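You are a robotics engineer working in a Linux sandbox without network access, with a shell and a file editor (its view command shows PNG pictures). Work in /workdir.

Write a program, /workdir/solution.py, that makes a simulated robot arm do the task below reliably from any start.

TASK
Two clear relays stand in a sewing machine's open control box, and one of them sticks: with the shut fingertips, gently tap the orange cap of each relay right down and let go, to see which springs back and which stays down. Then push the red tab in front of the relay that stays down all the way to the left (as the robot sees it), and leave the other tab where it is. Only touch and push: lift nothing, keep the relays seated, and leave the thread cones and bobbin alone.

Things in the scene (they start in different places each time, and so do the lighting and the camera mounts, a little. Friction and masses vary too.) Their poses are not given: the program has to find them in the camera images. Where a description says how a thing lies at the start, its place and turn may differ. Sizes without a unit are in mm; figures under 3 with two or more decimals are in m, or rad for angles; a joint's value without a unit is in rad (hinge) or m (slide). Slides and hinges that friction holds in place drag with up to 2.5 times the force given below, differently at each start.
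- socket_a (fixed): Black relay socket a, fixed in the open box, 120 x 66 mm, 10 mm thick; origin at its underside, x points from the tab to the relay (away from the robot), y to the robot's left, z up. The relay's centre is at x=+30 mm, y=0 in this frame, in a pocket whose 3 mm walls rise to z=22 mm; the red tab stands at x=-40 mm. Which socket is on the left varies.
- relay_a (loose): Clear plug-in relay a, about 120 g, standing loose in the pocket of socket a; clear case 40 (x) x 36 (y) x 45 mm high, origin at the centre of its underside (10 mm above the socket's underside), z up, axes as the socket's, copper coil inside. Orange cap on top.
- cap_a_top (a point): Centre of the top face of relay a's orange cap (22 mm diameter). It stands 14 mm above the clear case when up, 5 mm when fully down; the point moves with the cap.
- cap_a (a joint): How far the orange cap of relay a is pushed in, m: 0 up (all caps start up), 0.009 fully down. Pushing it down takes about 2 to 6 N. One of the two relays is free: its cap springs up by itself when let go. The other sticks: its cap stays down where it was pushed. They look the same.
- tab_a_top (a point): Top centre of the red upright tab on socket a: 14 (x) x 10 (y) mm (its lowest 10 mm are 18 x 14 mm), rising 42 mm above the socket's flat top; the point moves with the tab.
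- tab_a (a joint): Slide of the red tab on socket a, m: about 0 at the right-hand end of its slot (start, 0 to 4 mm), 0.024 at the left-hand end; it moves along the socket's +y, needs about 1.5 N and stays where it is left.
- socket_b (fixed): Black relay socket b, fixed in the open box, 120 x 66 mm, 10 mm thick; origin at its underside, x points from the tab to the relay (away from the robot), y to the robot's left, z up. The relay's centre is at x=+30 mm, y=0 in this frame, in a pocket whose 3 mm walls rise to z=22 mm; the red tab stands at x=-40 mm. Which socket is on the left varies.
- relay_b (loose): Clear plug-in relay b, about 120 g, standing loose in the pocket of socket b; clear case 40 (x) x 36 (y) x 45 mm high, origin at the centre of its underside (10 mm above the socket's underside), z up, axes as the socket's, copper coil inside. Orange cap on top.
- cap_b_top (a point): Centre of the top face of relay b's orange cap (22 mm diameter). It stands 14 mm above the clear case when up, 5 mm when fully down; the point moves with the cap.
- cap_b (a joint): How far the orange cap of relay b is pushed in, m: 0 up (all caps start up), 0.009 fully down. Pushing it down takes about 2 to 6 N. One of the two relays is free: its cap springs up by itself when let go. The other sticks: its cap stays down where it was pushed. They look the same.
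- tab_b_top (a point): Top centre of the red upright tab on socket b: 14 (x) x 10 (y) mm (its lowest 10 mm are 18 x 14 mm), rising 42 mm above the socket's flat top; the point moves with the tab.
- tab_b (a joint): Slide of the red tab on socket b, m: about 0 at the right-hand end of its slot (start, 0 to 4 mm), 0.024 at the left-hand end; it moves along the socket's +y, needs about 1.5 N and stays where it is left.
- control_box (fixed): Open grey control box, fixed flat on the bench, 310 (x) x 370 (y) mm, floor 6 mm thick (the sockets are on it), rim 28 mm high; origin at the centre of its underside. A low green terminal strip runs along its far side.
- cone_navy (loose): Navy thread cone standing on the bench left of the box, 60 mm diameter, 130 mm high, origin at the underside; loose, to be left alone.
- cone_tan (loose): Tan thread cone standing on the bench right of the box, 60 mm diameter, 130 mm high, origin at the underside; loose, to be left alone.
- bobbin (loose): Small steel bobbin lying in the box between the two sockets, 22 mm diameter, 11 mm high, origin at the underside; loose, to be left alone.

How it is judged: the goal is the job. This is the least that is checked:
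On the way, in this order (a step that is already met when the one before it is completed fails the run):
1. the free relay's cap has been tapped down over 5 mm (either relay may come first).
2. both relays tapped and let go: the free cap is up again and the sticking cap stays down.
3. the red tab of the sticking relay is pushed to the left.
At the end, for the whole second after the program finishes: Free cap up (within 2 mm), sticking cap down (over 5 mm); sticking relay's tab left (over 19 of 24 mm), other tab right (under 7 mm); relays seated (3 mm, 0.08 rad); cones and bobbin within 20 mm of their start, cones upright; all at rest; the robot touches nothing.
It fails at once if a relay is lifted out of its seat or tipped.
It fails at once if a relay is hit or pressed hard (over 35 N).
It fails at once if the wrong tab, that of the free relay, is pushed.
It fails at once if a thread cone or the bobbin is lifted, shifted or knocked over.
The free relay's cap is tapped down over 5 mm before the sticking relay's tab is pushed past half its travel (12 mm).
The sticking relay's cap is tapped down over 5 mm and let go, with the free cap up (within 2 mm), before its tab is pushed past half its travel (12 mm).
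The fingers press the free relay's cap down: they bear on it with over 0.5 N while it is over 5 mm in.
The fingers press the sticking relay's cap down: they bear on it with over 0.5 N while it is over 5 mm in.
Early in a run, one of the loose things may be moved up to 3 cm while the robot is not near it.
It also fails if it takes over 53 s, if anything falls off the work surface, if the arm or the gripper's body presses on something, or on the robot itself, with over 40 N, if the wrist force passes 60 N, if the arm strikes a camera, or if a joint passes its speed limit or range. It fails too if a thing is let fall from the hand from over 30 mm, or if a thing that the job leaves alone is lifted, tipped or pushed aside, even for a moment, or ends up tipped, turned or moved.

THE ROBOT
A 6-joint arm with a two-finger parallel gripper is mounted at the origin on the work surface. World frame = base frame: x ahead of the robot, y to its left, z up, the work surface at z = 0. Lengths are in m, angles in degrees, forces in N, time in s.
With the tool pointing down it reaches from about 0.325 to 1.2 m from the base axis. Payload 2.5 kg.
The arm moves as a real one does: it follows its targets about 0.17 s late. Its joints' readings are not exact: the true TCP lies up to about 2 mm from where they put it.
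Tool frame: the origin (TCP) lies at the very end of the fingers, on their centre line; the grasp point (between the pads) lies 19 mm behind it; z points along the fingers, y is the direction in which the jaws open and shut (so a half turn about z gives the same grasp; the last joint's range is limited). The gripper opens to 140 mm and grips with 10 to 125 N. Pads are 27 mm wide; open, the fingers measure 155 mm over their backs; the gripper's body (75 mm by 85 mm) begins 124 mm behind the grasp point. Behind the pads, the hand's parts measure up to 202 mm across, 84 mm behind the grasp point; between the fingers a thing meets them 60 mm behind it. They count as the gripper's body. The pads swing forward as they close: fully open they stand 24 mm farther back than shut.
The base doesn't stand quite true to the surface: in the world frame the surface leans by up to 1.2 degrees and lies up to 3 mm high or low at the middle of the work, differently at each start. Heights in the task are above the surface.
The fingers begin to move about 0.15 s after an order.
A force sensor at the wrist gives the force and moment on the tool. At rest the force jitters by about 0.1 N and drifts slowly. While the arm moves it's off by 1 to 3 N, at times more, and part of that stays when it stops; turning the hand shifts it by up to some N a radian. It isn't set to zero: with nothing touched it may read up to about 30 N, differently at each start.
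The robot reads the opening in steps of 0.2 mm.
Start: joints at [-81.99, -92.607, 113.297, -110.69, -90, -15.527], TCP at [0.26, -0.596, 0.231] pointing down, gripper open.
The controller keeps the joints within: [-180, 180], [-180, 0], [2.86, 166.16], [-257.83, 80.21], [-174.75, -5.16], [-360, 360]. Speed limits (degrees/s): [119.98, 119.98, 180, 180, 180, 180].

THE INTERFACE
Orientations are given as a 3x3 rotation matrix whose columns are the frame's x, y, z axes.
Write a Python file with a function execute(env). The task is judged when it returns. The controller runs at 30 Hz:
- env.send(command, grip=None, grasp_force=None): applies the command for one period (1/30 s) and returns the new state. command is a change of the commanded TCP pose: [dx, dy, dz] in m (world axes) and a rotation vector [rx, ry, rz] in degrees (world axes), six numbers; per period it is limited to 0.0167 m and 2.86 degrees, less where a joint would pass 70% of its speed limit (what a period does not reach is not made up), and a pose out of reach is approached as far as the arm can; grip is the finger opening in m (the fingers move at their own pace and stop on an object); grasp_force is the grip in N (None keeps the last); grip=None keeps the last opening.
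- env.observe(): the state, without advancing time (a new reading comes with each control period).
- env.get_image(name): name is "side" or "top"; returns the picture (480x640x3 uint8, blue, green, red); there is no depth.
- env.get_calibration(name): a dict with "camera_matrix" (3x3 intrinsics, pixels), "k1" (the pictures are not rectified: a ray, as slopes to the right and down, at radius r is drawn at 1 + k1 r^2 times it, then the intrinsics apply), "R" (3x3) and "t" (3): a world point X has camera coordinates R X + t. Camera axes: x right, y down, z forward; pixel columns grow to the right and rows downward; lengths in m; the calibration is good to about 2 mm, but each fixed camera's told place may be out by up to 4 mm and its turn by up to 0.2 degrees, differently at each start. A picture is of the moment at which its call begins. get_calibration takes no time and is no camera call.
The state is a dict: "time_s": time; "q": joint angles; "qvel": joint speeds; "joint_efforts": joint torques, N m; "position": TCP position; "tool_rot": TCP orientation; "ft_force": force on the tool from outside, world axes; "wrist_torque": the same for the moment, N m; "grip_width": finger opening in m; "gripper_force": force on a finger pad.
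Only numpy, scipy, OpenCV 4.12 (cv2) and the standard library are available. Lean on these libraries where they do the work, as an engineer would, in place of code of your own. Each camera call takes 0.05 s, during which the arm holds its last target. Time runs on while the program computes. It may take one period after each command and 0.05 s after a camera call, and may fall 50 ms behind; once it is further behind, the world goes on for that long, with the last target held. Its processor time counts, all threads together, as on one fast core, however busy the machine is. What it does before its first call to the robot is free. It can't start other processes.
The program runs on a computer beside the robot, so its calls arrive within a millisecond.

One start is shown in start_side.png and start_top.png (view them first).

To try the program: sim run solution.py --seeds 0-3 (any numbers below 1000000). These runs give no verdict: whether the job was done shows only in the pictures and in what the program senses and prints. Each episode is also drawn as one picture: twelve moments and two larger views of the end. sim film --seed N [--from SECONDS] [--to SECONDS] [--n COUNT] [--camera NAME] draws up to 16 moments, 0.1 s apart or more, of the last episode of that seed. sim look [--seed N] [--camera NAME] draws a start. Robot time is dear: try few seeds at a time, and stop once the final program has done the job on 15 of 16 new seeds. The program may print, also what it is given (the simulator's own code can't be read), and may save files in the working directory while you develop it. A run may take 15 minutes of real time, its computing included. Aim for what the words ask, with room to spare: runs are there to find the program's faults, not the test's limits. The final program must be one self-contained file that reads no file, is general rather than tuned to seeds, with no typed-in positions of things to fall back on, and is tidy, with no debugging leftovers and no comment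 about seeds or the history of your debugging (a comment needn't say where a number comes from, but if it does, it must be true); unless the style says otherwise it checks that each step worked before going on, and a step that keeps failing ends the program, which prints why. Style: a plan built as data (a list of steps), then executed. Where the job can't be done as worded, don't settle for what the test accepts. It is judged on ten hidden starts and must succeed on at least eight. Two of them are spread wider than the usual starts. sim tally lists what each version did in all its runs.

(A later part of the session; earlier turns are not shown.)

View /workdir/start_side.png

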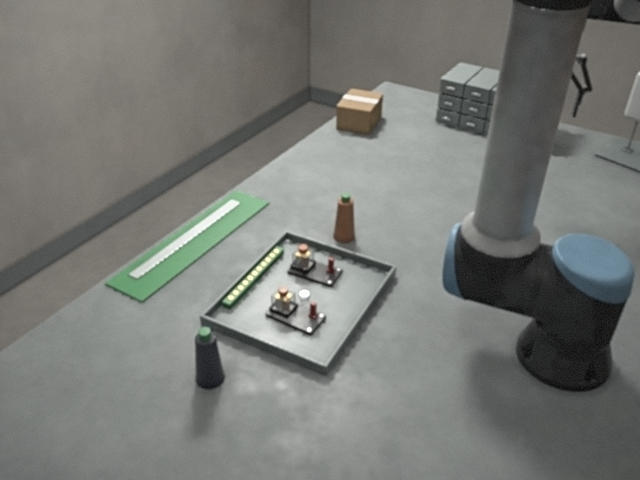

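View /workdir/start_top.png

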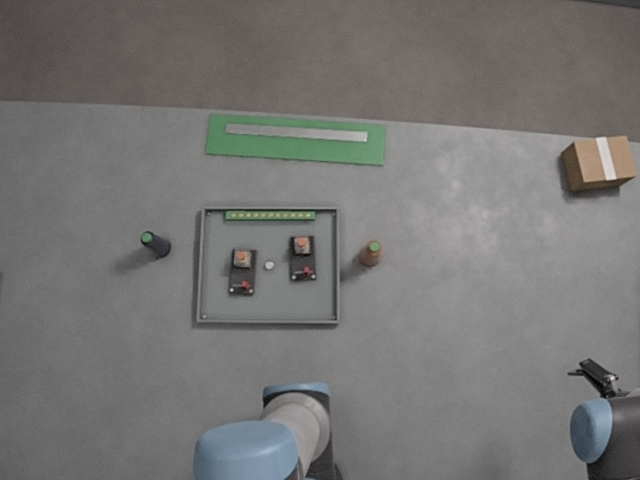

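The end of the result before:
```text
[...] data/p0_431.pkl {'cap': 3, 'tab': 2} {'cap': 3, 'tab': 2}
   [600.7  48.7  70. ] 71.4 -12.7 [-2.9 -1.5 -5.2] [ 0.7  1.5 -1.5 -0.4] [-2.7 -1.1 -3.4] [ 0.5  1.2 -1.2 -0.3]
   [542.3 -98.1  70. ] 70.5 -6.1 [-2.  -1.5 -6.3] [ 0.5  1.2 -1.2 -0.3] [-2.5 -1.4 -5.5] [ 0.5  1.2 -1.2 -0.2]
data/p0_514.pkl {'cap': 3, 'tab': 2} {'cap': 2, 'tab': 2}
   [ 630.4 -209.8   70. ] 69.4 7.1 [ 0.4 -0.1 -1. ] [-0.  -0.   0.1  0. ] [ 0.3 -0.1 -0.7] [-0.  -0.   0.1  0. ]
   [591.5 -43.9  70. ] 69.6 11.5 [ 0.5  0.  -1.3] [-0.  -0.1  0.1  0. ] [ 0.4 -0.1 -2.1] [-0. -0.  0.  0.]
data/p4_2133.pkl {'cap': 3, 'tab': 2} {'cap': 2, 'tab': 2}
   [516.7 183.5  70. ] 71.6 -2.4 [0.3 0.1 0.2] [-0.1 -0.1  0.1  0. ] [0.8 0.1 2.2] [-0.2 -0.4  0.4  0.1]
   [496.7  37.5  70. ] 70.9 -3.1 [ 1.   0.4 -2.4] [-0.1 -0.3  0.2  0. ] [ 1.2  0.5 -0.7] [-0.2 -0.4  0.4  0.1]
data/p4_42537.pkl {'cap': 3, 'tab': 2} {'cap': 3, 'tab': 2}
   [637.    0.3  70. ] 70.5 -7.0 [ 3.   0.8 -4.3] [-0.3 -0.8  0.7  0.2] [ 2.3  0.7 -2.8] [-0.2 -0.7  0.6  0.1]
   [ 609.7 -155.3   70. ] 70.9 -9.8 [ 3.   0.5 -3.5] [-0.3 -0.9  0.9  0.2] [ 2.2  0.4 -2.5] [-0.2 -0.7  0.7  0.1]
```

```bash
cd /workdir; cp vis.py exp.py; cat >> exp.py <<'E'
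import pickle
class Arm:
    def __init__(s,env):
        s.env=env;s.s=env.observe();s.p=s.s['position'].copy();s.R=Rotation.from_matrix(s.s['tool_rot']);s.log=[];s.tag=''
    def step(s,p,R=None):
        R=s.R if R is None else R
        s.s=s.env.send(np.r_[p-s.p,(R*s.R.inv()).as_rotvec(degrees=True)],grip=0.0,grasp_force=40)
        s.p,s.R=p.copy(),R
        s.log.append((s.tag,s.s['time_s'],s.p,s.s['position'],s.s['ft_force'],s.s['grip_width'],s.s['wrist_torque']))
    def move(s,p,yaw=None,v=0.3):
        p0,R0=s.p,s.R
        R=R0 if yaw is None else Rotation.from_euler('xz',[np.pi,yaw])
        rv=(R*R0.inv()).as_rotvec()
        T=max(1.5*np.linalg.norm(p-p0)/v,1.5*np.linalg.norm(rv)/1.0,0.5);n=int(T*30)
        for i in range(1,n+1):
            u=i/n;u=u*u*(3-2*u);s.step(p0+u*(p-p0),Rotation.from_rotvec(rv*u)*R0)
    def hold(s,t):
        F=[]
        for _ in range(int(t*30)): s.step(s.p);F.append(s.s['ft_force'])
        return np.mean(F[-5:],0)
    def push(s,d,v,L,lim):
        f0=s.hold(.6)
        for i in range(int(L/v*30)):
            s.step(s.p+d*v/30)
            if -(s.s['ft_force']-f0)@d>lim:break
def execute(env):
    T,S=Camera(env,'top'),Camera(env,'side');bt,bs=T.blobs(),S.blobs()
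    A=Arm(env);socks=[]
    for t in bt['tab']:
        tp=T.on_level(t,TAB_MID); c=min(bt['cap'],key=lambda c:np.linalg.norm(T.on_level(c,CAP_MID)-tp)); cp=T.on_level(c,CAP_MID)
        d=cp-tp;socks.append((cp,tp,np.arctan2(d[1],d[0])-np.arctan2(10,70)))
    socks.sort(key=lambda s:s[0][1]);ims=[];drop=[]
    A.move(np.r_[socks[0][0][:2],.2],socks[0][2])
    for i,(cp,tp,yaw) in enumerate(socks):
        A.tag='m';A.move(np.r_[cp[:2],.12],yaw);A.move(np.r_[cp[:2],.088],yaw)
        A.tag='d%d'%i;A.push(-UP,.005,.032,13);ims.append([env.get_image('side'),env.get_image('top')][:0])
        z=A.s['position'].copy()
        for k in range(70):A.step(A.p+UP*.006/30)
        A.tag='m';A.move(np.r_[cp[:2],.12]);A.hold(.3)
        b=S.blobs();px=S.project(cp);n=lambda B:min(B['cap'],key=lambda q:np.linalg.norm(q-px))
        print('cap',i,n(b)-n(bs),z);drop.append((n(b)-n(bs))[1]);ims.append(env.get_image('side'))
    cp,tp,yaw=socks[int(np.argmax(drop))];left=np.array([-np.sin(yaw),np.cos(yaw),0])
    p=tp-left*.028
    A.move(np.r_[p[:2],.12],yaw);A.move(np.r_[p[:2],.04],yaw,.12)
    A.tag='t';A.push(left,.01,.055,9);ims.append(env.get_image('side'));A.move(A.p-left*.012);A.tag='m'
    A.move(np.r_[A.p[:2],.15]);A.hold(.3);b=S.blobs();print(bs['tab'],b['tab'],S.project(tp+left*.024)-S.project(tp))
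    pickle.dump((A.log,ims,socks),open('data/e_%d.pkl'%int(abs(T.t[0])*1e6),'wb'))
E
sim run exp.py --seeds 0-1; cat > pl.py <<'E'
import pickle,glob,numpy as np,sys
import cv2
fs=sorted(glob.glob(sys.argv[1]))
for f in fs:
    log,ims,socks=pickle.load(open(f,'rb'));print(f)
    for tag in('d0','d1','t'):
        L=[l for l in log if l[0]==tag];f0=np.mean([l[4] for l in L[13:18]],0);print(tag, L[17][5], (L[17][3]-L[17][2])*1e3)
        k=1 if tag=='t' else 2
        print(' | '.join('%.1f %.1f %.1f'%(l[2][k]*1e3,l[3][k]*1e3,(l[4]-f0)[k]) for l in L[::3]))
E
python3 pl.py 'data/e_*'; python3 -c "import matplotlib"; ls pics
```

```text
seed 0: ran (30.85 s, 0.08 s of it while the program computed)
  peaks (forces smoothed over 0.04 s; joint_speed as a share of its limit): {'wrist_N': 23.81, 'joint_speed': 0.26}
  printed:
    cap 0 [-0.07993444 -0.16447248] [ 0.54253055 -0.09823364  0.06658982]
    cap 1 [-0.25112767  2.28762302] [0.60096802 0.04869077 0.06816207]
    [array([379.59494955, 250.07117307]), array([325.9540444 , 275.28598514])] [array([379.62070041, 250.06248423]), array([318.92049284, 278.1025163 ])] [-8.31326176  3.96635775]
seed 1: ran (31.87 s, 0.1 s of it while the program computed)
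  peaks (forces smoothed over 0.04 s; joint_speed as a share of its limit): {'wrist_N': 22.65, 'joint_speed': 0.26}
  printed:
    cap 0 [-0.17156582 -0.18174482] [ 0.6052843  -0.08580553  0.06431349]
    cap 1 [-0.13760194  2.51327299] [0.54975522 0.07272808 0.06508544]
    [array([359.59360032, 229.5035794 ]), array([349.47874122, 269.64989255])] [array([359.81309974, 230.13973055]), array([347.41408374, 275.46669178])] [-2.2515699   6.38823913]
seed 0 drawn, picture: /workdir/pics/film_8_0.png
seed 1 drawn, picture: /workdir/pics/film_8_1.png
2 run
data/e_22543.pkl
d0 0.0 [0.02588806 0.00230397 0.07302477]
88.0 94.3 -0.2 | 88.0 90.1 -0.2 | 88.0 88.6 -0.4 | 88.0 88.2 0.0 | 88.0 88.1 0.1 | 88.0 88.0 0.0 | 87.8 88.0 -0.2 | 87.3 88.0 0.0 | 86.8 87.6 0.0 | 86.3 87.1 -0.1 | 85.8 86.7 0.0 | 85.3 86.2 -0.1 | 84.8 85.7 -0.1 | 84.3 85.2 -0.0 | 83.8 84.7 -0.1 | 83.3 84.2 0.1 | 82.8 83.7 0.1 | 82.3 83.2 0.0 | 81.8 82.7 -0.2 | 81.3 82.2 0.0 | 80.8 81.7 -0.2 | 80.3 81.2 -0.2 | 79.8 80.7 0.1 | 79.3 80.2 -0.4 | 78.8 79.7 -0.2 | 78.3 79.2 -0.0 | 77.8 78.7 -0.0 | 77.3 78.2 -0.1 | 76.8 77.7 -0.2 | 76.3 77.2 -0.0 | 75.8 76.7 0.2 | 75.3 76.2 -0.0 | 74.8 75.7 0.0 | 74.3 75.2 0.4 | 73.8 74.7 0.0 | 73.3 74.2 0.2 | 72.8 73.7 0.6 | 72.3 73.2 2.0 | 71.8 72.8 2.5 | 71.3 72.3 2.7 | 70.8 71.8 2.7 | 70.3 71.3 2.8 | 69.8 70.8 3.1 | 69.3 70.3 3.3 | 68.8 69.9 3.6 | 68.3 69.4 3.8 | 67.8 68.9 4.0 | 67.3 68.4 4.4 | 66.8 67.9 4.6 | 66.3 67.4 4.5 | 65.8 66.9 4.7 | 65.3 66.4 5.3 | 64.8 65.9 5.5 | 64.3 65.5 6.0 | 63.8 65.0 5.7 | 63.3 64.4 7.9 | 62.8 64.3 14.4 | 63.4 64.1 20.0 | 64.0 64.3 14.1 | 64.6 64.5 5.8 | 65.2 64.9 5.6 | 65.8 65.5 5.6 | 66.4 66.1 5.1 | 67.0 66.7 5.1 | 67.6 67.2 4.6 | 68.2 67.8 4.4 | 68.8 68.4 4.2 | 69.4 68.9 3.8 | 70.0 69.5 3.4 | 70.6 70.1 3.2 | 71.2 70.7 3.0 | 71.8 71.3 2.6 | 72.4 71.8 2.5 | 73.0 72.4 2.5 | 73.6 73.0 1.9 | 74.2 73.6 1.5 | 74.8 73.9 -0.2 | 75.4 74.5 -0.0 | 76.0 75.1 0.0 | 76.6 75.7 0.2
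d1 0.0 [ 0.0274182  -0.0354094   0.05750013]
88.0 94.4 -0.5 | 88.0 90.1 -0.1 | 88.0 88.7 -0.0 | 88.0 88.2 -0.2 | 88.0 88.1 -0.1 | 88.0 88.1 -0.0 | 87.8 88.0 -0.1 | 87.3 88.0 -0.0 | 86.8 87.6 -0.3 | 86.3 87.2 -0.3 | 85.8 86.7 -0.2 | 85.3 86.2 -0.0 | 84.8 85.7 -0.0 | 84.3 85.2 -0.0 | 83.8 84.7 -0.0 | 83.3 84.2 -0.0 | 82.8 83.7 -0.0 | 82.3 83.2 -0.1 | 81.8 82.7 0.0 | 81.3 82.2 -0.0 | 80.8 81.7 -0.0 | 80.3 81.2 0.2 | 79.8 80.7 -0.0 | 79.3 80.2 -0.1 | 78.8 79.7 -0.1 | 78.3 79.2 -0.1 | 77.8 78.7 -0.1 | 77.3 78.2 0.1 | 76.8 77.7 -0.2 | 76.3 77.2 -0.1 | 75.8 76.7 -0.0 | 75.3 76.2 0.1 | 74.8 75.7 0.0 | 74.3 75.2 0.2 | 73.8 74.7 -0.0 | 73.3 74.3 5.6 | 72.8 73.9 5.8 | 72.3 73.5 5.6 | 71.8 73.0 5.7 | 71.3 72.5 5.6 | 70.8 71.9 5.8 | 70.3 71.5 5.5 | 69.8 71.0 5.4 | 69.3 70.4 5.6 | 68.8 69.9 5.5 | 68.3 69.5 5.5 | 67.8 68.9 5.7 | 67.3 68.5 5.7 | 66.8 68.0 5.7 | 66.3 67.5 5.6 | 65.8 66.9 5.5 | 65.3 66.4 5.6 | 64.8 65.9 5.3 | 64.3 65.4 5.7 | 63.8 65.1 13.0 | 64.1 65.0 22.1 | 64.7 65.1 16.4 | 65.3 65.2 6.5 | 65.9 65.4 2.2 | 66.5 65.6 -0.3 | 67.1 66.1 -0.0 | 67.7 66.7 -0.1 | 68.3 67.3 -0.3 | 68.9 67.9 -0.1 | 69.5 68.5 -0.1 | 70.1 69.1 -0.1 | 70.7 69.7 -0.1 | 71.3 70.3 0.1 | 71.9 70.9 0.1 | 72.5 71.5 0.0 | 73.1 72.1 -0.2 | 73.7 72.7 -0.1 | 74.3 73.3 0.0 | 74.9 74.0 -0.0 | 75.5 74.5 -0.1 | 76.1 75.1 0.0 | 76.7 75.7 0.1 | 77.3 76.3 -0.0
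t 0.0 [ 0.01526648 -0.01010611  0.06876562]
17.3 17.3 -0.0 | 17.3 17.4 0.1 | 17.3 17.4 -0.2 | 17.3 17.3 0.0 | 17.3 17.3 -0.0 | 17.3 17.3 0.1 | 17.6 17.3 0.1 | 18.6 17.5 -0.0 | 19.6 18.1 -0.2 | 20.5 19.0 0.0 | 21.5 20.0 -0.2 | 22.5 20.9 0.0 | 23.4 21.9 0.2 | 24.4 22.8 0.0 | 25.3 23.8 -0.0 | 26.3 24.6 -3.1 | 27.3 25.5 -3.0 | 28.2 26.5 -2.9 | 29.2 27.4 -2.8 | 30.2 28.4 -3.0 | 31.1 29.4 -3.0 | 32.1 30.3 -3.0 | 33.0 31.3 -3.0 | 34.0 32.2 -3.0 | 35.0 33.2 -3.2 | 35.9 34.2 -3.0 | 36.9 35.1 -2.9 | 37.9 36.1 -2.9 | 38.8 37.1 -3.1 | 39.8 38.0 -2.8 | 40.8 38.9 -3.2 | 41.7 39.9 -3.3 | 42.7 40.9 -3.2 | 43.6 41.8 -3.3 | 44.6 42.8 -3.2 | 45.6 43.8 -3.0 | 46.5 44.7 -3.2 | 47.5 45.7 -3.1 | 48.0 46.5 -14.0 | 46.1 46.6 -15.5 | 42.9 45.9 -7.6 | 39.6 44.4 0.5 | 37.1 41.6 0.2
data/e_431.pkl
d0 0.0 [-0.01260245 -0.00727462  0.02659177]
88.0 94.4 -0.1 | 88.0 90.1 -0.9 | 88.0 88.6 -0.5 | 88.0 88.2 -0.1 | 88.0 88.1 -0.1 | 88.0 88.1 0.1 | 87.8 88.0 -0.0 | 87.3 87.9 0.0 | 86.8 87.6 -0.0 | 86.3 87.2 -0.2 | 85.8 86.7 0.1 | 85.3 86.2 0.2 | 84.8 85.7 0.1 | 84.3 85.2 0.2 | 83.8 84.7 0.1 | 83.3 84.2 0.0 | 82.8 83.7 -0.1 | 82.3 83.2 0.1 | 81.8 82.7 0.0 | 81.3 82.2 -0.0 | 80.8 81.7 -0.0 | 80.3 81.2 0.1 | 79.8 80.7 -0.1 | 79.3 80.2 -0.1 | 78.8 79.7 -0.1 | 78.3 79.2 0.1 | 77.8 78.7 0.1 | 77.3 78.2 0.1 | 76.8 77.7 0.1 | 76.3 77.2 0.1 | 75.8 76.7 -0.2 | 75.3 76.2 0.2 | 74.8 75.7 2.0 | 74.3 75.2 2.2 | 73.8 74.8 2.4 | 73.3 74.3 2.6 | 72.8 73.8 2.9 | 72.3 73.3 3.1 | 71.8 72.8 3.1 | 71.3 72.3 3.5 | 70.8 71.8 3.8 | 70.3 71.3 4.3 | 69.8 70.8 4.4 | 69.3 70.4 4.3 | 68.8 69.8 4.4 | 68.3 69.4 4.8 | 67.8 68.8 4.9 | 67.3 68.4 5.2 | 66.8 67.9 5.5 | 66.3 67.4 5.8 | 65.8 66.9 6.1 | 65.3 66.6 13.8 | 65.9 66.5 22.4 | 66.5 66.6 15.1 | 67.1 66.8 5.7 | 67.7 67.2 5.9 | 68.3 67.8 5.5 | 68.9 68.4 5.0 | 69.5 69.0 4.8 | 70.1 69.5 4.7 | 70.7 70.1 4.3 | 71.3 70.7 4.0 | 71.9 71.3 3.9 | 72.5 71.9 3.7 | 73.1 72.5 3.5 | 73.7 73.1 2.9 | 74.3 73.7 2.7 | 74.9 74.3 2.5 | 75.5 74.9 2.0 | 76.1 75.4 1.9 | 76.7 75.9 -0.2 | 77.3 76.4 -0.4 | 77.9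 77.0 -0.2 | 78.5 77.6 0.1 | 79.1 78.2 -0.1
d1 -0.0 [-0.02798272  0.00877506  0.03439492]
88.0 94.3 0.3 | 88.0 90.1 -0.3 | 88.0 88.6 -0.1 | 88.0 88.2 -0.1 | 88.0 88.1 -0.0 | 88.0 88.1 -0.1 | 87.8 88.0 -0.1 | 87.3 88.0 0.2 | 86.8 87.6 -0.1 | 86.3 87.2 -0.1 | 85.8 86.7 0.1 | 85.3 86.2 0.0 | 84.8 85.7 0.1 | 84.3 85.2 0.0 | 83.8 84.7 0.1 | 83.3 84.2 -0.0 | 82.8 83.7 -0.1 | 82.3 83.2 -0.0 | 81.8 82.7 -0.1 | 81.3 82.2 -0.0 | 80.8 81.7 -0.0 | 80.3 81.2 0.0 | 79.8 80.7 -0.1 | 79.3 80.2 0.1 | 78.8 79.7 -0.1 | 78.3 79.2 -0.1 | 77.8 78.7 -0.1 | 77.3 78.2 -0.0 | 76.8 77.7 -0.0 | 76.3 77.3 7.6 | 75.8 77.1 10.1 | 75.3 76.6 9.9 | 74.8 76.1 9.9 | 74.3 75.6 9.7 | 73.8 75.1 9.5 | 73.3 74.6 9.6 | 72.8 74.1 9.7 | 72.3 73.6 9.7 | 71.8 73.2 9.7 | 71.3 72.7 9.8 | 70.8 72.2 9.7 | 70.3 71.7 9.7 | 69.8 71.2 9.7 | 69.3 70.6 10.1 | 68.8 70.2 9.7 | 68.3 69.6 10.0 | 67.8 69.1 9.8 | 67.3 68.6 10.0 | 66.8 68.2 16.0 | 67.4 68.1 21.7 | 68.0 68.1 13.2 | 68.6 68.3 2.6 | 69.2 68.4 -0.3 | 69.8 68.9 -0.2 | 70.4 69.5 -0.1 | 71.0 70.1 -0.2 | 71.6 70.7 -0.0 | 72.2 71.3 -0.1 | 72.8 71.9 -0.1 | 73.4 72.5 -0.2 | 74.0 73.1 -0.0 | 74.6 73.7 0.0 | 75.2 74.3 -0.1 | 75.8 74.9 -0.1 | 76.4 75.5 -0.1 | 77.0 76.1 -0.3 | 77.6 76.6 -0.0 | 78.2 77.3 -0.1 | 78.8 77.9 -0.1 | 79.4 78.5 -0.1 | 80.0 79.1 -0.0 | 80.6 79.7 0.0
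t 0.0 [-0.03402767 -0.00393411  0.03426852]
38.3 38.3 -0.1 | 38.3 38.3 -0.3 | 38.3 38.2 0.2 | 38.3 38.3 0.1 | 38.3 38.3 0.0 | 38.3 38.3 0.0 | 38.6 38.2 -0.0 | 39.5 38.5 -0.3 | 40.4 39.1 0.1 | 41.4 39.9 -0.1 | 42.3 40.8 -0.0 | 43.2 41.7 0.0 | 44.2 42.6 -0.2 | 45.1 43.6 -0.2 | 46.0 44.5 -0.3 | 47.0 45.4 -0.2 | 47.9 46.4 0.2 | 48.8 47.3 -0.3 | 49.8 48.3 -0.2 | 50.7 49.2 0.1 | 51.7 50.0 -2.9 | 52.6 50.9 -2.6 | 53.5 51.8 -2.8 | 54.5 52.7 -2.8 | 55.4 53.7 -2.4 | 56.3 54.6 -2.6 | 57.3 55.5 -2.7 | 58.2 56.5 -2.2 | 59.1 57.4 -2.2 | 60.1 58.4 -2.3 | 61.0 59.3 -2.4 | 61.9 60.2 -2.1 | 62.9 61.2 -2.5 | 63.8 62.1 -2.1 | 64.7 63.1 -2.2 | 65.7 64.0 -2.0 | 66.6 64.9 -2.2 | 67.5 65.8 -1.9 | 68.5 66.8 -2.0 | 69.4 67.7 -2.0 | 70.3 68.7 -2.1 | 71.3 69.6 -2.4 | 72.2 70.2 -9.2 | 71.0 70.7 -16.0 | 68.3 70.3 -11.6 | 64.9 69.2 0.5 | 62.2 66.7 -0.2 | 61.0 64.0 -0.4
film_8_0.png
film_8_1.png
Traceback (most recent call last):
  File "<string>", line 1, in <module>
    import matplotlib
ModuleNotFoundError: No module named 'matplotlib'
```

View /workdir/pics/film_8_0.png

```bash
cd /workdir; cat > v2.py <<'E'
import pickle,glob,numpy as np,cv2
R=[]
for f in sorted(glob.glob('data/e_*')):
    log,ims,socks=pickle.load(open(f,'rb'));ims=[i for i in ims if len(i)]
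    R.append(np.hstack([im[130:320,250:420] for im in ims]))
cv2.imwrite('c.png',cv2.resize(np.vstack(R),None,fx=3,fy=3,interpolation=cv2.INTER_CUBIC))
E
python3 v2.py
```

View /workdir/c.png

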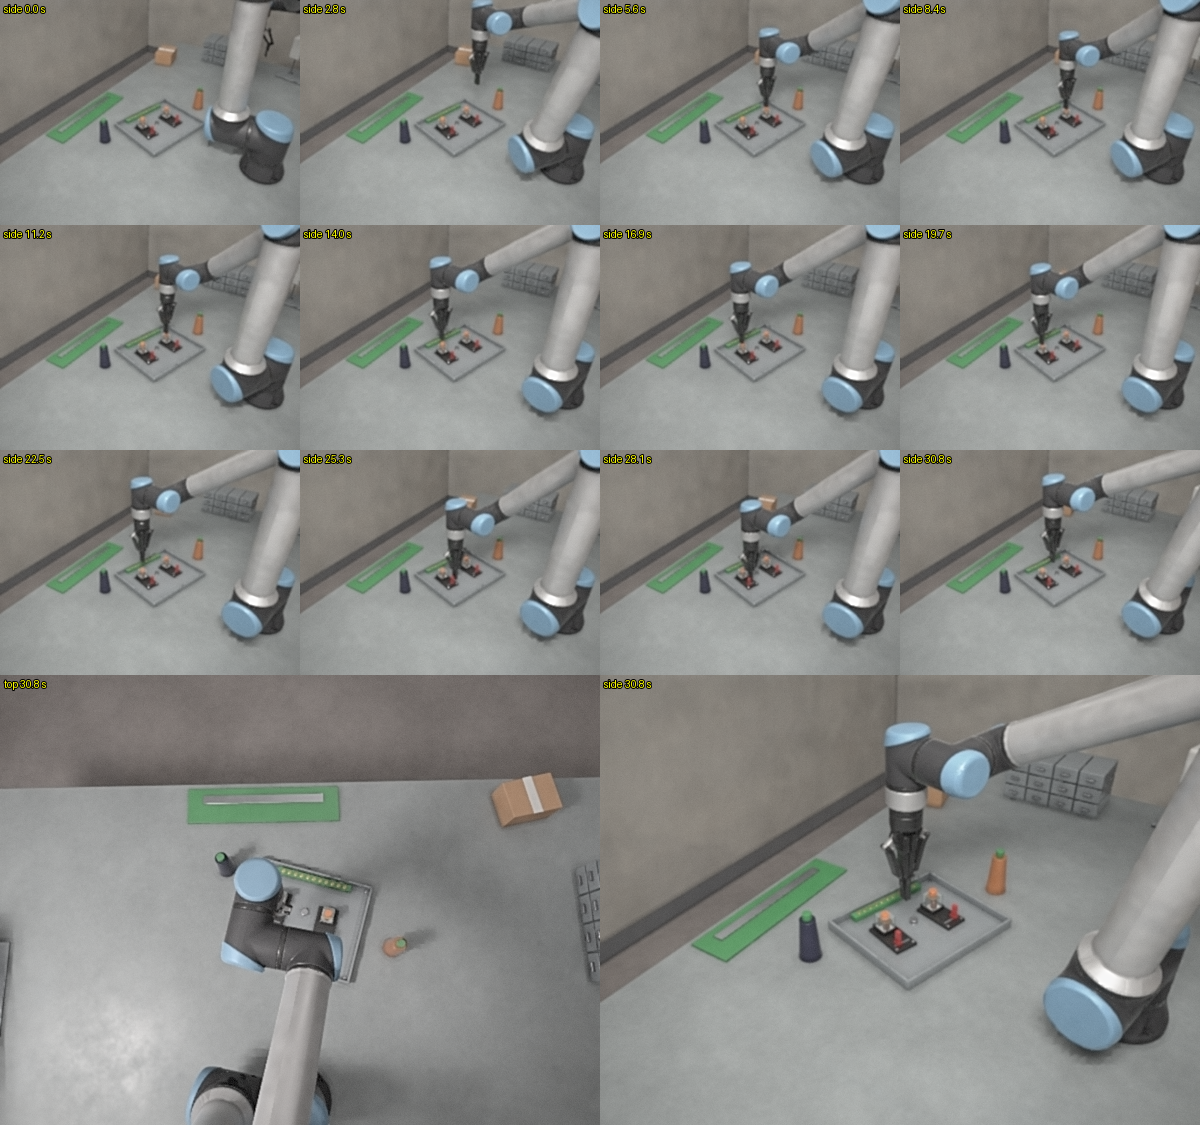

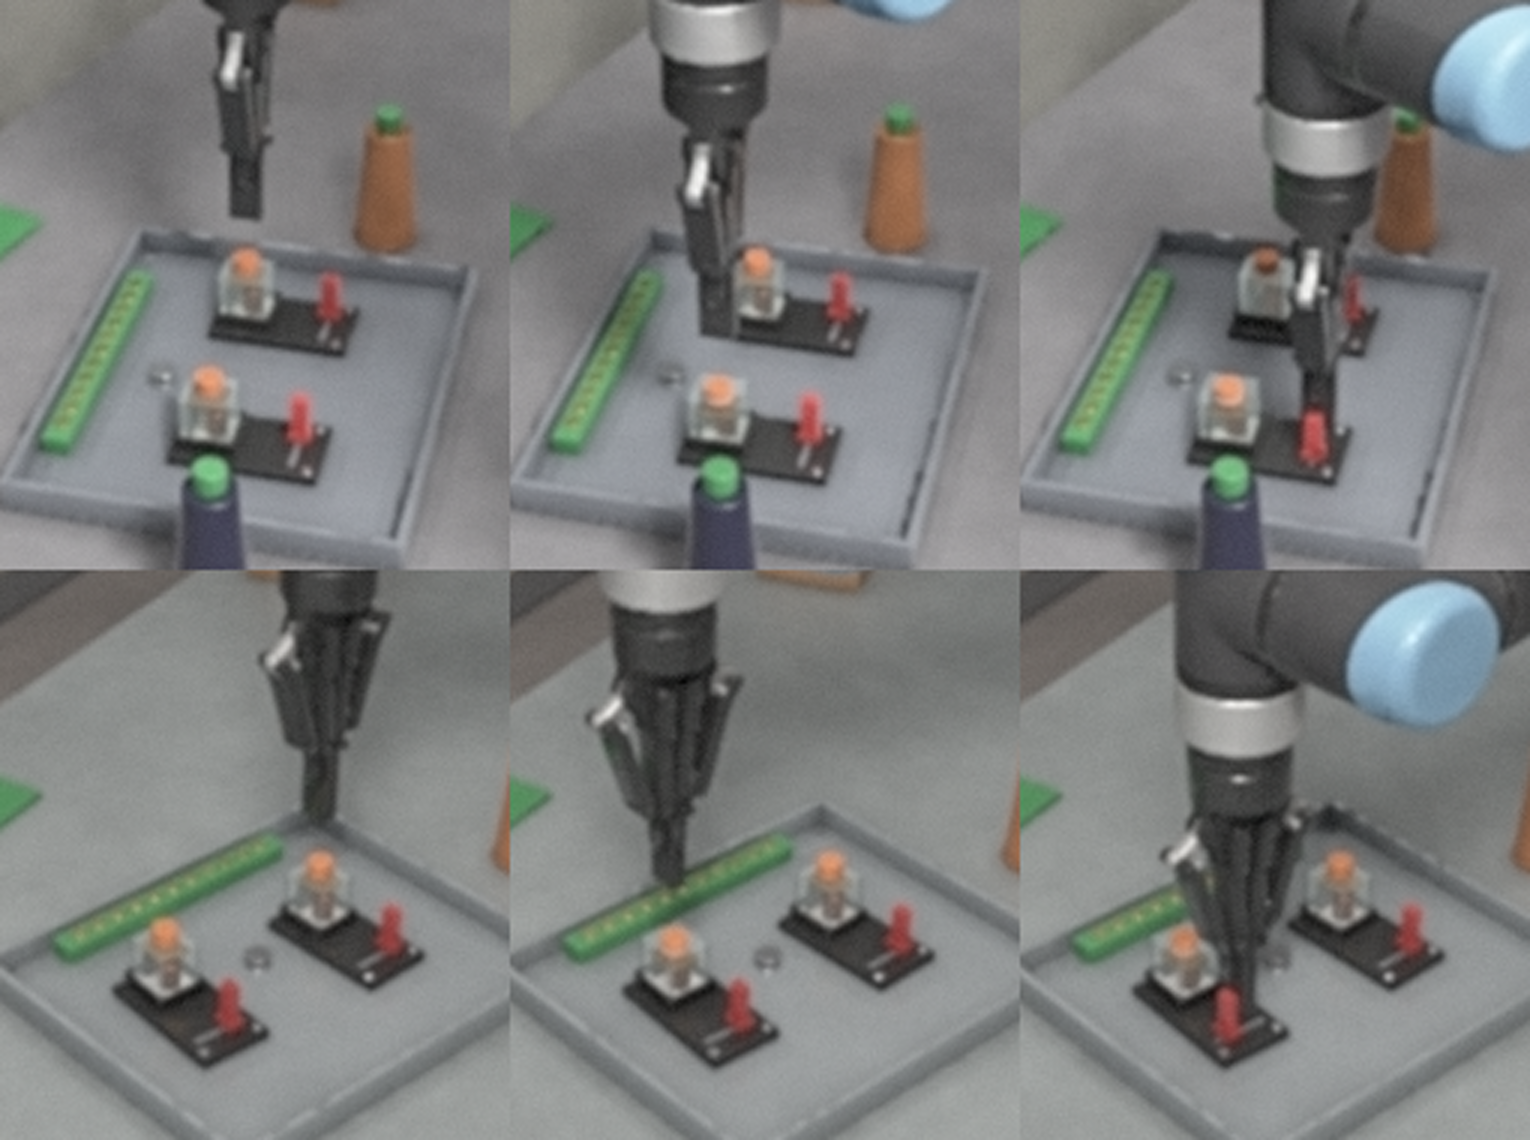

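```bash
cd /workdir; cat > solution.py <<'E'
"""Find the sticking relay by tapping both caps, then push its red tab to the left.

The sockets are found in the camera images. Every contact is a slow stroke that
ends by feel, at the part's own end stop. PLAN, at the bottom, lists the steps.
Lengths are in m, forces in N, angles in rad.
"""
from dataclasses import dataclass, field
from itertools import combinations, product
from typing import Callable, NamedTuple, Optional

import cv2
import numpy as np
from scipy import ndimage
from scipy.optimize import least_squares
from scipy.spatial.transform import Rotation

RATE = 30
UP = np.array([0.0, 0.0, 1.0])
ATTEMPTS = 3

# The parts: heights above the bench, and the cap as seen from its tab at the start.
CAP_TOP = 0.075
TAB_TOP = 0.058
BLOB_HEIGHT = {"cap": 0.070, "tab": 0.036}
CAP_AHEAD, CAP_LEFT = 0.070, 0.010

# Colour, in Lab units relative to the grey scene.
MIN_REDNESS = 8
BLOB_AREA = (8, 300)
HUES = {"tab": (5, 37), "cap": (37, 70)}

# Fingertip heights and clearances.
TRAVEL_HEIGHT = 0.22    # well over the thread cones
HOVER_HEIGHT = 0.12     # over everything inside the box
CAP_STANDOFF = 0.014    # above the cap, where the slow stroke starts
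TAB_STANDOFF = 0.033    # right of the tab's centre, likewise
TAB_OVERLAP = 0.015     # how far the fingertips reach below the tab's top

# Forces.
TOUCH_FORCE = 0.9       # the fingers bear on something
STOP_RISE = 2.5         # rise over the sliding force that marks an end stop
BUMP_FORCE = 15.0       # a move through free space has met something


class Stroke(NamedTuple):
    """How to push a sliding part to its end stop."""
    speed: float
    creep: float        # speed while the force climbs and near the expected stop
    reach: float        # longest path, from the standoff
    creep_from: float   # travel of the part after which the stop is expected
    travel: tuple       # range of travel that counts as a full stroke
    max_force: float


CAP_STROKE = Stroke(0.006, 0.0012, 0.034, 0.0080, (0.007, 0.012), 18.0)
TAB_STROKE = Stroke(0.012, 0.0025, 0.058, 0.0190, (0.018, 0.028), 10.0)


class StepFailed(Exception):
    """A step did not have the effect it should."""


# ---------------------------------------------------------------- seeing

class Camera:
    def __init__(self, env, name):
        cal = env.get_calibration(name)
        self.env, self.name = env, name
        self.K = np.array(cal["camera_matrix"], float)
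        self.distortion = np.array([cal["k1"], 0.0, 0.0, 0.0])
        self.R, self.t = np.array(cal["R"], float), np.array(cal["t"], float)

    def project(self, point):
        rvec = cv2.Rodrigues(self.R)[0]
        return cv2.projectPoints(point.reshape(1, 3), rvec, self.t, self.K, self.distortion)[0].ravel()

    def on_level(self, pixel, z):
        """The point at height z that is drawn at this pixel."""
        slopes = cv2.undistortPoints(pixel.reshape(1, 1, 2), self.K, self.distortion).ravel()
        centre, ray = -self.R.T @ self.t, self.R.T @ np.append(slopes, 1.0)
        return centre + ray * (z - centre[2]) / ray[2]

    def blobs(self):
        """Pixel centres of the small orange ("cap") and red ("tab") patches in view."""
        image = np.mean([self.env.get_image(self.name) for _ in range(3)], axis=0, dtype=np.float32)
        lab = cv2.cvtColor(image / 255, cv2.COLOR_BGR2Lab)
        a, b = (lab[..., i] - np.median(lab[::8, ::8, i]) for i in (1, 2))
        labels, _ = ndimage.label(a > MIN_REDNESS)
        found = {kind: [] for kind in HUES}
        for label, box in enumerate(ndimage.find_objects(labels), 1):
            redness = np.where(labels[box] == label, a[box], 0)
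            weight = np.clip(redness - max(MIN_REDNESS, redness.max() / 2), 0, None)
            if not BLOB_AREA[0] <= np.count_nonzero(weight) <= BLOB_AREA[1]:
                continue
            hue = np.degrees(np.arctan2(np.sum(weight * b[box]), np.sum(weight * a[box])))
            row, col = ndimage.center_of_mass(weight)
            for kind, (low, high) in HUES.items():
                if low <= hue < high:
                    found[kind].append(np.array([col + box[1].start, row + box[0].start]))
        return found

    def nearest(self, pixels, point, radius):
        """The pixel nearest to where the point is drawn, or None if none is within the radius."""
        expected = self.project(point)
        close = [p for p in pixels if np.linalg.norm(p - expected) < radius]
        return min(close, key=lambda p: np.linalg.norm(p - expected), default=None)


@dataclass
class Socket:
    """One socket with its relay. The cap and the tab are where they stood at the start."""
    cap: np.ndarray
    tab: np.ndarray
    name: str = ""
    side_pixels: dict = field(default_factory=dict)
    cap_top: Optional[float] = None     # the height at which the fingers met the cap
    sticks: Optional[bool] = None

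    @property
    def yaw(self):
        dx, dy, _ = self.cap - self.tab
        return np.arctan2(dy, dx) - np.arctan2(CAP_LEFT, CAP_AHEAD)

    @property
    def left(self):
        return np.array([-np.sin(self.yaw), np.cos(self.yaw), 0.0])

    @property
    def misfit(self):
        return abs(np.linalg.norm((self.cap - self.tab)[:2]) - np.hypot(CAP_AHEAD, CAP_LEFT))


def find_sockets(top):
    """The two cap-and-tab pairs in the top view that best fit the sockets' shape, or None."""
    points = {kind: [top.on_level(p, BLOB_HEIGHT[kind]) for p in pixels]
              for kind, pixels in top.blobs().items()}
    sockets = [Socket(cap, tab) for cap, tab in product(points["cap"], points["tab"])]
    sockets = [s for s in sockets if s.misfit < 0.010 and abs(s.yaw) < np.radians(70)]
    pairs = [(a, b) for a, b in combinations(sockets, 2)
             if 0.06 < abs((a.cap - b.cap) @ a.left) < 0.32 and abs(a.yaw - b.yaw) < np.radians(30)]
    return min(pairs, key=lambda pair: pair[0].misfit + pair[1].misfit, default=None)


def refine_with_side_view(socket, top, side, blobs):
    """Note where the side camera sees the socket's parts, and blend both views of the cap."""
    socket.side_pixels = {"cap": side.nearest(blobs["cap"], socket.cap, 10),
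                          "tab": side.nearest(blobs["tab"], socket.tab, 10)}
    if socket.side_pixels["cap"] is None:
        return
    top_pixel, pixel_error, height_error = top.project(socket.cap), 1.5, 0.003

    def residuals(point):
        return np.r_[(top.project(point) - top_pixel) / pixel_error,
                     (side.project(point) - socket.side_pixels["cap"]) / pixel_error,
                     (point[2] - BLOB_HEIGHT["cap"]) / height_error]

    shift = (least_squares(residuals, socket.cap).x - socket.cap) * [1, 1, 0]
    socket.cap, socket.tab = socket.cap + shift, socket.tab + shift


def seen_travel(side, blobs, socket, kind):
    """How far the cap has gone down, or the tab left, in the side view; None if out of sight."""
    start, direction = (socket.cap, -UP) if kind == "cap" else (socket.tab, socket.left)
    before, now = socket.side_pixels[kind], side.nearest(blobs[kind], start, 20)
    if before is None or now is None:
        return None
    pixels_per_m = (side.project(start + 0.01 * direction) - side.project(start)) / 0.01
    return (now - before) @ pixels_per_m / (pixels_per_m @ pixels_per_m)


# ---------------------------------------------------------------- moving and feeling

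def at_height(point, z):
    return np.array([point[0], point[1], z])


class Arm:
    """Moves the shut fingers, pointing down, and keeps track of the commanded pose."""

    def __init__(self, env):
        self.env = env
        self.state = env.observe()
        self.target = np.array(self.state["position"])
        self.rotation = Rotation.from_matrix(self.state["tool_rot"])

    @property
    def position(self):
        return np.array(self.state["position"])

    @property
    def force(self):
        return np.array(self.state["ft_force"])

    def send(self, target, rotation=None):
        rotation = self.rotation if rotation is None else rotation
        turn = (rotation * self.rotation.inv()).as_rotvec(degrees=True)
        self.state = self.env.send(np.r_[target - self.target, turn], grip=0.0, grasp_force=40)
        self.target, self.rotation = target, rotation

    def settle(self, seconds=0.5):
        """Hold still, and return the force reading at rest."""
        readings = []
        for _ in range(round(seconds * RATE)):
            self.send(self.target)
            readings.append(self.force)
        return np.mean(readings[-5:], axis=0)

    def move(self, goal, yaw=None, speed=0.25, guarded=False):
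        """Go smoothly along a straight line. A guarded move backs out if it meets something."""
        start, start_rotation, start_force = self.target, self.rotation, self.force
        end_rotation = start_rotation if yaw is None else Rotation.from_euler("xz", [np.pi, yaw])
        turn = (end_rotation * start_rotation.inv()).as_rotvec()
        seconds = max(0.5, 1.5 * np.linalg.norm(goal - start) / speed, 1.5 * np.linalg.norm(turn))
        for u in np.linspace(0, 1, round(seconds * RATE) + 1)[1:]:
            share = u * u * (3 - 2 * u)
            self.send(start + share * (goal - start), Rotation.from_rotvec(share * turn) * start_rotation)
            if guarded and np.linalg.norm(self.force - start_force) > BUMP_FORCE:
                self.send(self.position)
                self.move(start)
                raise StepFailed("the fingers met something on the way in")

    def push_to_stop(self, direction, stroke):
        """Push along the direction until the part met goes no further.

        Returns the point of first touch and the part's travel, or (None, 0) if no stop was felt.
        """
        rest, start = self.settle(), self.target
        forces, touch, sliding_force = [0.0] * 8, None, None
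        while (self.target - start) @ direction < stroke.reach:
            forces.append((rest - self.force) @ direction)
            force = forces[-1]
            if touch is None and force > TOUCH_FORCE:
                touch = self.position
            elif max(forces[-4:]) < TOUCH_FORCE / 2:
                touch = sliding_force = None
            near_stop = touch is not None and (self.target - touch) @ direction > stroke.creep_from
            if near_stop and sliding_force is None:
                sliding_force = np.median(forces[-8:])
            if force > stroke.max_force or (near_stop and force > sliding_force + STOP_RISE):
                travel = (self.position - touch) @ direction
                self.send(self.position)
                return touch, travel
            climbing = force - min(forces[-6:]) > TOUCH_FORCE * 1.5
            speed = stroke.creep if near_stop or climbing else stroke.speed
            self.send(self.target + direction * speed / RATE)
        return None, 0.0

    def let_go(self, distance=0.013, speed=0.008):
        """Rise slowly off a pressed cap, and return how far it followed the fingers up."""
        bottom, heights, forces = self.position[2], [], []
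        while self.target[2] < bottom + distance:
            self.send(self.target + UP * speed / RATE)
            heights.append(self.position[2] - bottom)
            forces.append(self.force[2])
        bearing = ndimage.median_filter(forces, 3, mode="nearest") - np.mean(forces[-4:]) > TOUCH_FORCE
        return np.max(np.array(heights)[bearing], initial=0.0)


# ---------------------------------------------------------------- the steps

class Job:
    """The equipment, and what the steps have found out so far."""

    def __init__(self, env):
        self.arm = Arm(env)
        self.top, self.side = Camera(env, "top"), Camera(env, "side")
        self.sockets = {}
        self.sticking = None

    def look_at(self, socket, kind):
        self.arm.settle(0.3)
        return seen_travel(self.side, self.side.blobs(), socket, kind)


def mm(length):
    return "not seen" if length is None else f"{length * 1000:.1f} mm"


def locate(job):
    pair = find_sockets(job.top)
    if pair is None:
        raise StepFailed("the top camera does not show two sockets")
    blobs = job.side.blobs()
    for name, socket in zip(("right", "left"), sorted(pair, key=lambda s: s.cap @ pair[0].left)):
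        socket.name = name
        refine_with_side_view(socket, job.top, job.side, blobs)
        job.sockets[name] = socket
    return ", ".join(f"{s.name} cap at ({s.cap[0]:.3f}, {s.cap[1]:.3f})" for s in job.sockets.values())


def approach(job, name):
    arm, socket = job.arm, job.sockets[name]
    goal = at_height(socket.cap, TRAVEL_HEIGHT)
    arm.move(goal, socket.yaw, speed=0.35)
    arm.settle()
    if np.linalg.norm(arm.position - goal) > 0.002:
        arm.target, arm.rotation = arm.position, Rotation.from_matrix(arm.state["tool_rot"])
        raise StepFailed("the arm did not arrive")
    if arm.state["grip_width"] > 0.002:
        raise StepFailed("the fingers are not shut")
    return "in place"


def tap(job, name):
    arm, socket = job.arm, job.sockets[name]
    hover = at_height(socket.cap, HOVER_HEIGHT)
    arm.move(hover, socket.yaw)
    arm.move(at_height(socket.cap, CAP_TOP + CAP_STANDOFF), speed=0.08, guarded=True)
    touch, travel = arm.push_to_stop(-UP, CAP_STROKE)
    rebound = arm.let_go()
    arm.move(hover, speed=0.12)
    drop = job.look_at(socket, "cap")
    report = f"pressed {mm(travel)}, sprang back {mm(rebound)}, drop in the side view {mm(drop)}"

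    if touch is None:
        raise StepFailed("the fingers did not feel the cap's stop")
    if socket.cap_top is None:
        socket.cap_top = touch[2]
    full_stroke = CAP_STROKE.travel[0] < travel < CAP_STROKE.travel[1]
    seen_down = drop is not None and drop > 0.0045
    seen_up = drop is not None and drop < 0.0015
    if full_stroke and rebound > 0.006 and not seen_down:
        socket.sticks = False
    elif (full_stroke or seen_down) and rebound < 0.003 and not seen_up:
        socket.sticks = True
    else:
        raise StepFailed(f"unclear result: {report}")
    return report


def choose(job):
    sticking = [s for s in job.sockets.values() if s.sticks]
    if len(sticking) != 1:
        raise StepFailed(f"{len(sticking)} caps stayed down instead of one")
    job.sticking = sticking[0]
    return f"the {job.sticking.name} one"


def push_tab(job):
    arm, socket = job.arm, job.sticking
    standoff = socket.tab - TAB_STANDOFF * socket.left
    height = socket.cap_top - (CAP_TOP - TAB_TOP) - TAB_OVERLAP
    arm.move(at_height(standoff, HOVER_HEIGHT), socket.yaw)
    arm.move(at_height(standoff, height), speed=0.07, guarded=True)
    touch, travel = arm.push_to_stop(socket.left, TAB_STROKE)
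    arm.move(arm.target - 0.010 * socket.left, speed=0.03)
    arm.move(at_height(arm.target, HOVER_HEIGHT), speed=0.15)
    shift = job.look_at(socket, "tab")
    report = f"pushed {mm(travel)}, shift in the side view {mm(shift)}"

    if touch is None:
        raise StepFailed("the fingers did not feel the tab's stop")
    full_stroke = TAB_STROKE.travel[0] < travel < TAB_STROKE.travel[1]
    seen_left = shift is not None and shift > TAB_STROKE.travel[0]
    if not (full_stroke or seen_left):
        raise StepFailed(f"the tab stopped short: {report}")
    return report


def withdraw_and_check(job):
    job.arm.move(at_height(job.arm.target, TRAVEL_HEIGHT))
    job.arm.settle()
    blobs, notes = job.side.blobs(), []
    for socket, (kind, threshold) in product(job.sockets.values(), (("cap", 0.003), ("tab", 0.012))):
        moved = seen_travel(job.side, blobs, socket, kind)
        notes.append(f"{socket.name} {kind} {mm(moved)}")
        if moved is not None and (moved > threshold) != socket.sticks:
            raise StepFailed(f"the side view shows the wrong travel: {notes[-1]}")
    return ", ".join(notes)


class Step(NamedTuple):
    title: str
    action: Callable
    args: tuple = ()
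    attempts: int = ATTEMPTS


PLAN = [
    Step("find the sockets", locate),
    Step("shut the fingers and move over the box", approach, ("right",)),
    Step("tap the right relay", tap, ("right",)),
    Step("tap the left relay", tap, ("left",)),
    Step("decide which relay sticks", choose, attempts=1),
    Step("push its tab to the left", push_tab),
    Step("withdraw and check the result", withdraw_and_check),
]


def execute(env):
    job = Job(env)
    for step in PLAN:
        for attempt in range(1, step.attempts + 1):
            try:
                print(f"{step.title}: {step.action(job, *step.args)}")
                break
            except StepFailed as failure:
                print(f"{step.title}: attempt {attempt} failed, {failure}")
        else:
            print(f"Stopped: could not {step.title}.")
            return
    print("Done.")
E
cat > mkdbg.sh <<'E'
cp solution.py dbg.py; cat >> dbg.py <<'F'
_p=Arm.push_to_stop
def _q(self,d,s):
    p0=self.target.copy();r=_p(self,d,s)
    if r[0] is not None: print('   gap %.1f'%((r[0]-p0)@d*1e3),'t %.1f'%self.state['time_s'])
    return r
Arm.push_to_stop=_q
F
E
sh mkdbg.sh; sim run dbg.py --seeds 2-5
```

```text
seed 2: ran (34.27 s)
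  peaks (forces smoothed over 0.04 s; joint_speed as a share of its limit): {'wrist_N': 8.91, 'joint_speed': 0.29}
  printed:
    find the sockets: right cap at (0.638, -0.132), left cap at (0.692, 0.020)
    shut the fingers and move over the box: in place
       gap 17.2 t 10.7
    tap the right relay: pressed 9.1 mm, sprang back 9.1 mm, drop in the side view -0.4 mm
       gap 14.8 t 20.9
    tap the left relay: pressed 9.1 mm, sprang back 0.1 mm, drop in the side view 6.9 mm
    decide which relay sticks: the left one
       gap 14.4 t 30.0
    push its tab to the left: pushed 20.7 mm, shift in the side view 19.8 mm
    withdraw and check the result: right cap -0.4 mm, right tab 0.0 mm, left cap 6.9 mm, left tab 19.7 mm
    Done.
seed 3: ran (36.37 s, 0.07 s of it while the program computed)
  peaks (forces smoothed over 0.04 s; joint_speed as a share of its limit): {'wrist_N': 14.42, 'joint_speed': 0.28}
  printed:
    find the sockets: right cap at (0.631, -0.210), left cap at (0.592, -0.044)
    shut the fingers and move over the box: in place
       gap 17.4 t 10.5
    tap the right relay: pressed 9.0 mm, sprang back 9.2 mm, drop in the side view -0.2 mm
       gap 17.2 t 21.2
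    tap the left relay: pressed 9.1 mm, sprang back 0.2 mm, drop in the side view 6.9 mm
    decide which relay sticks: the left one
       gap 22.0 t 32.1
    push its tab to the left: pushed 23.0 mm, shift in the side view 23.1 mm
    withdraw and check the result: right cap -0.2 mm, right tab 0.0 mm, left cap 7.0 mm, left tab 22.9 mm
    Done.
seed 4: ran (33.43 s)
  peaks (forces smoothed over 0.04 s; joint_speed as a share of its limit): {'wrist_N': 13.69, 'joint_speed': 0.29}
  printed:
    find the sockets: right cap at (0.612, -0.154), left cap at (0.639, 0.002)
    shut the fingers and move over the box: in place
       gap 11.8 t 9.6
    tap the right relay: pressed 9.1 mm, sprang back 9.0 mm, drop in the side view 0.1 mm
       gap 12.7 t 19.3
    tap the left relay: pressed 9.0 mm, sprang back 0.1 mm, drop in the side view 7.5 mm
    decide which relay sticks: the left one
       gap 20.4 t 29.2
    push its tab to the left: pushed 21.4 mm, shift in the side view 20.4 mm
    withdraw and check the result: right cap -0.3 mm, right tab -0.2 mm, left cap 7.3 mm, left tab 20.2 mm
    Done.
seed 5: ran (34.7 s)
  peaks (forces smoothed over 0.04 s; joint_speed as a share of its limit): {'wrist_N': 14.13, 'joint_speed': 0.34}
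  printed:
    find the sockets: right cap at (0.497, 0.038), left cap at (0.517, 0.184)
    shut the fingers and move over the box: in place
       gap 15.0 t 10.9
    tap the right relay: pressed 9.1 mm, sprang back 0.2 mm, drop in the side view 7.5 mm
       gap 12.4 t 20.3
    tap the left relay: pressed 9.1 mm, sprang back 9.0 mm, drop in the side view -0.9 mm
    decide which relay sticks: the right one
       gap 18.7 t 30.4
    push its tab to the left: pushed 20.7 mm, shift in the side view 19.7 mm
    withdraw and check the result: right cap 7.5 mm, right tab 19.8 mm, left cap -0.7 mm, left tab 0.1 mm
    Done.
seed 2 drawn, picture: /workdir/pics/film_12_2.png
seed 3 drawn, picture: /workdir/pics/film_12_3.png
seed 4 drawn, picture: /workdir/pics/film_12_4.png
seed 5 drawn, picture: /workdir/pics/film_12_5.png
4 run
```

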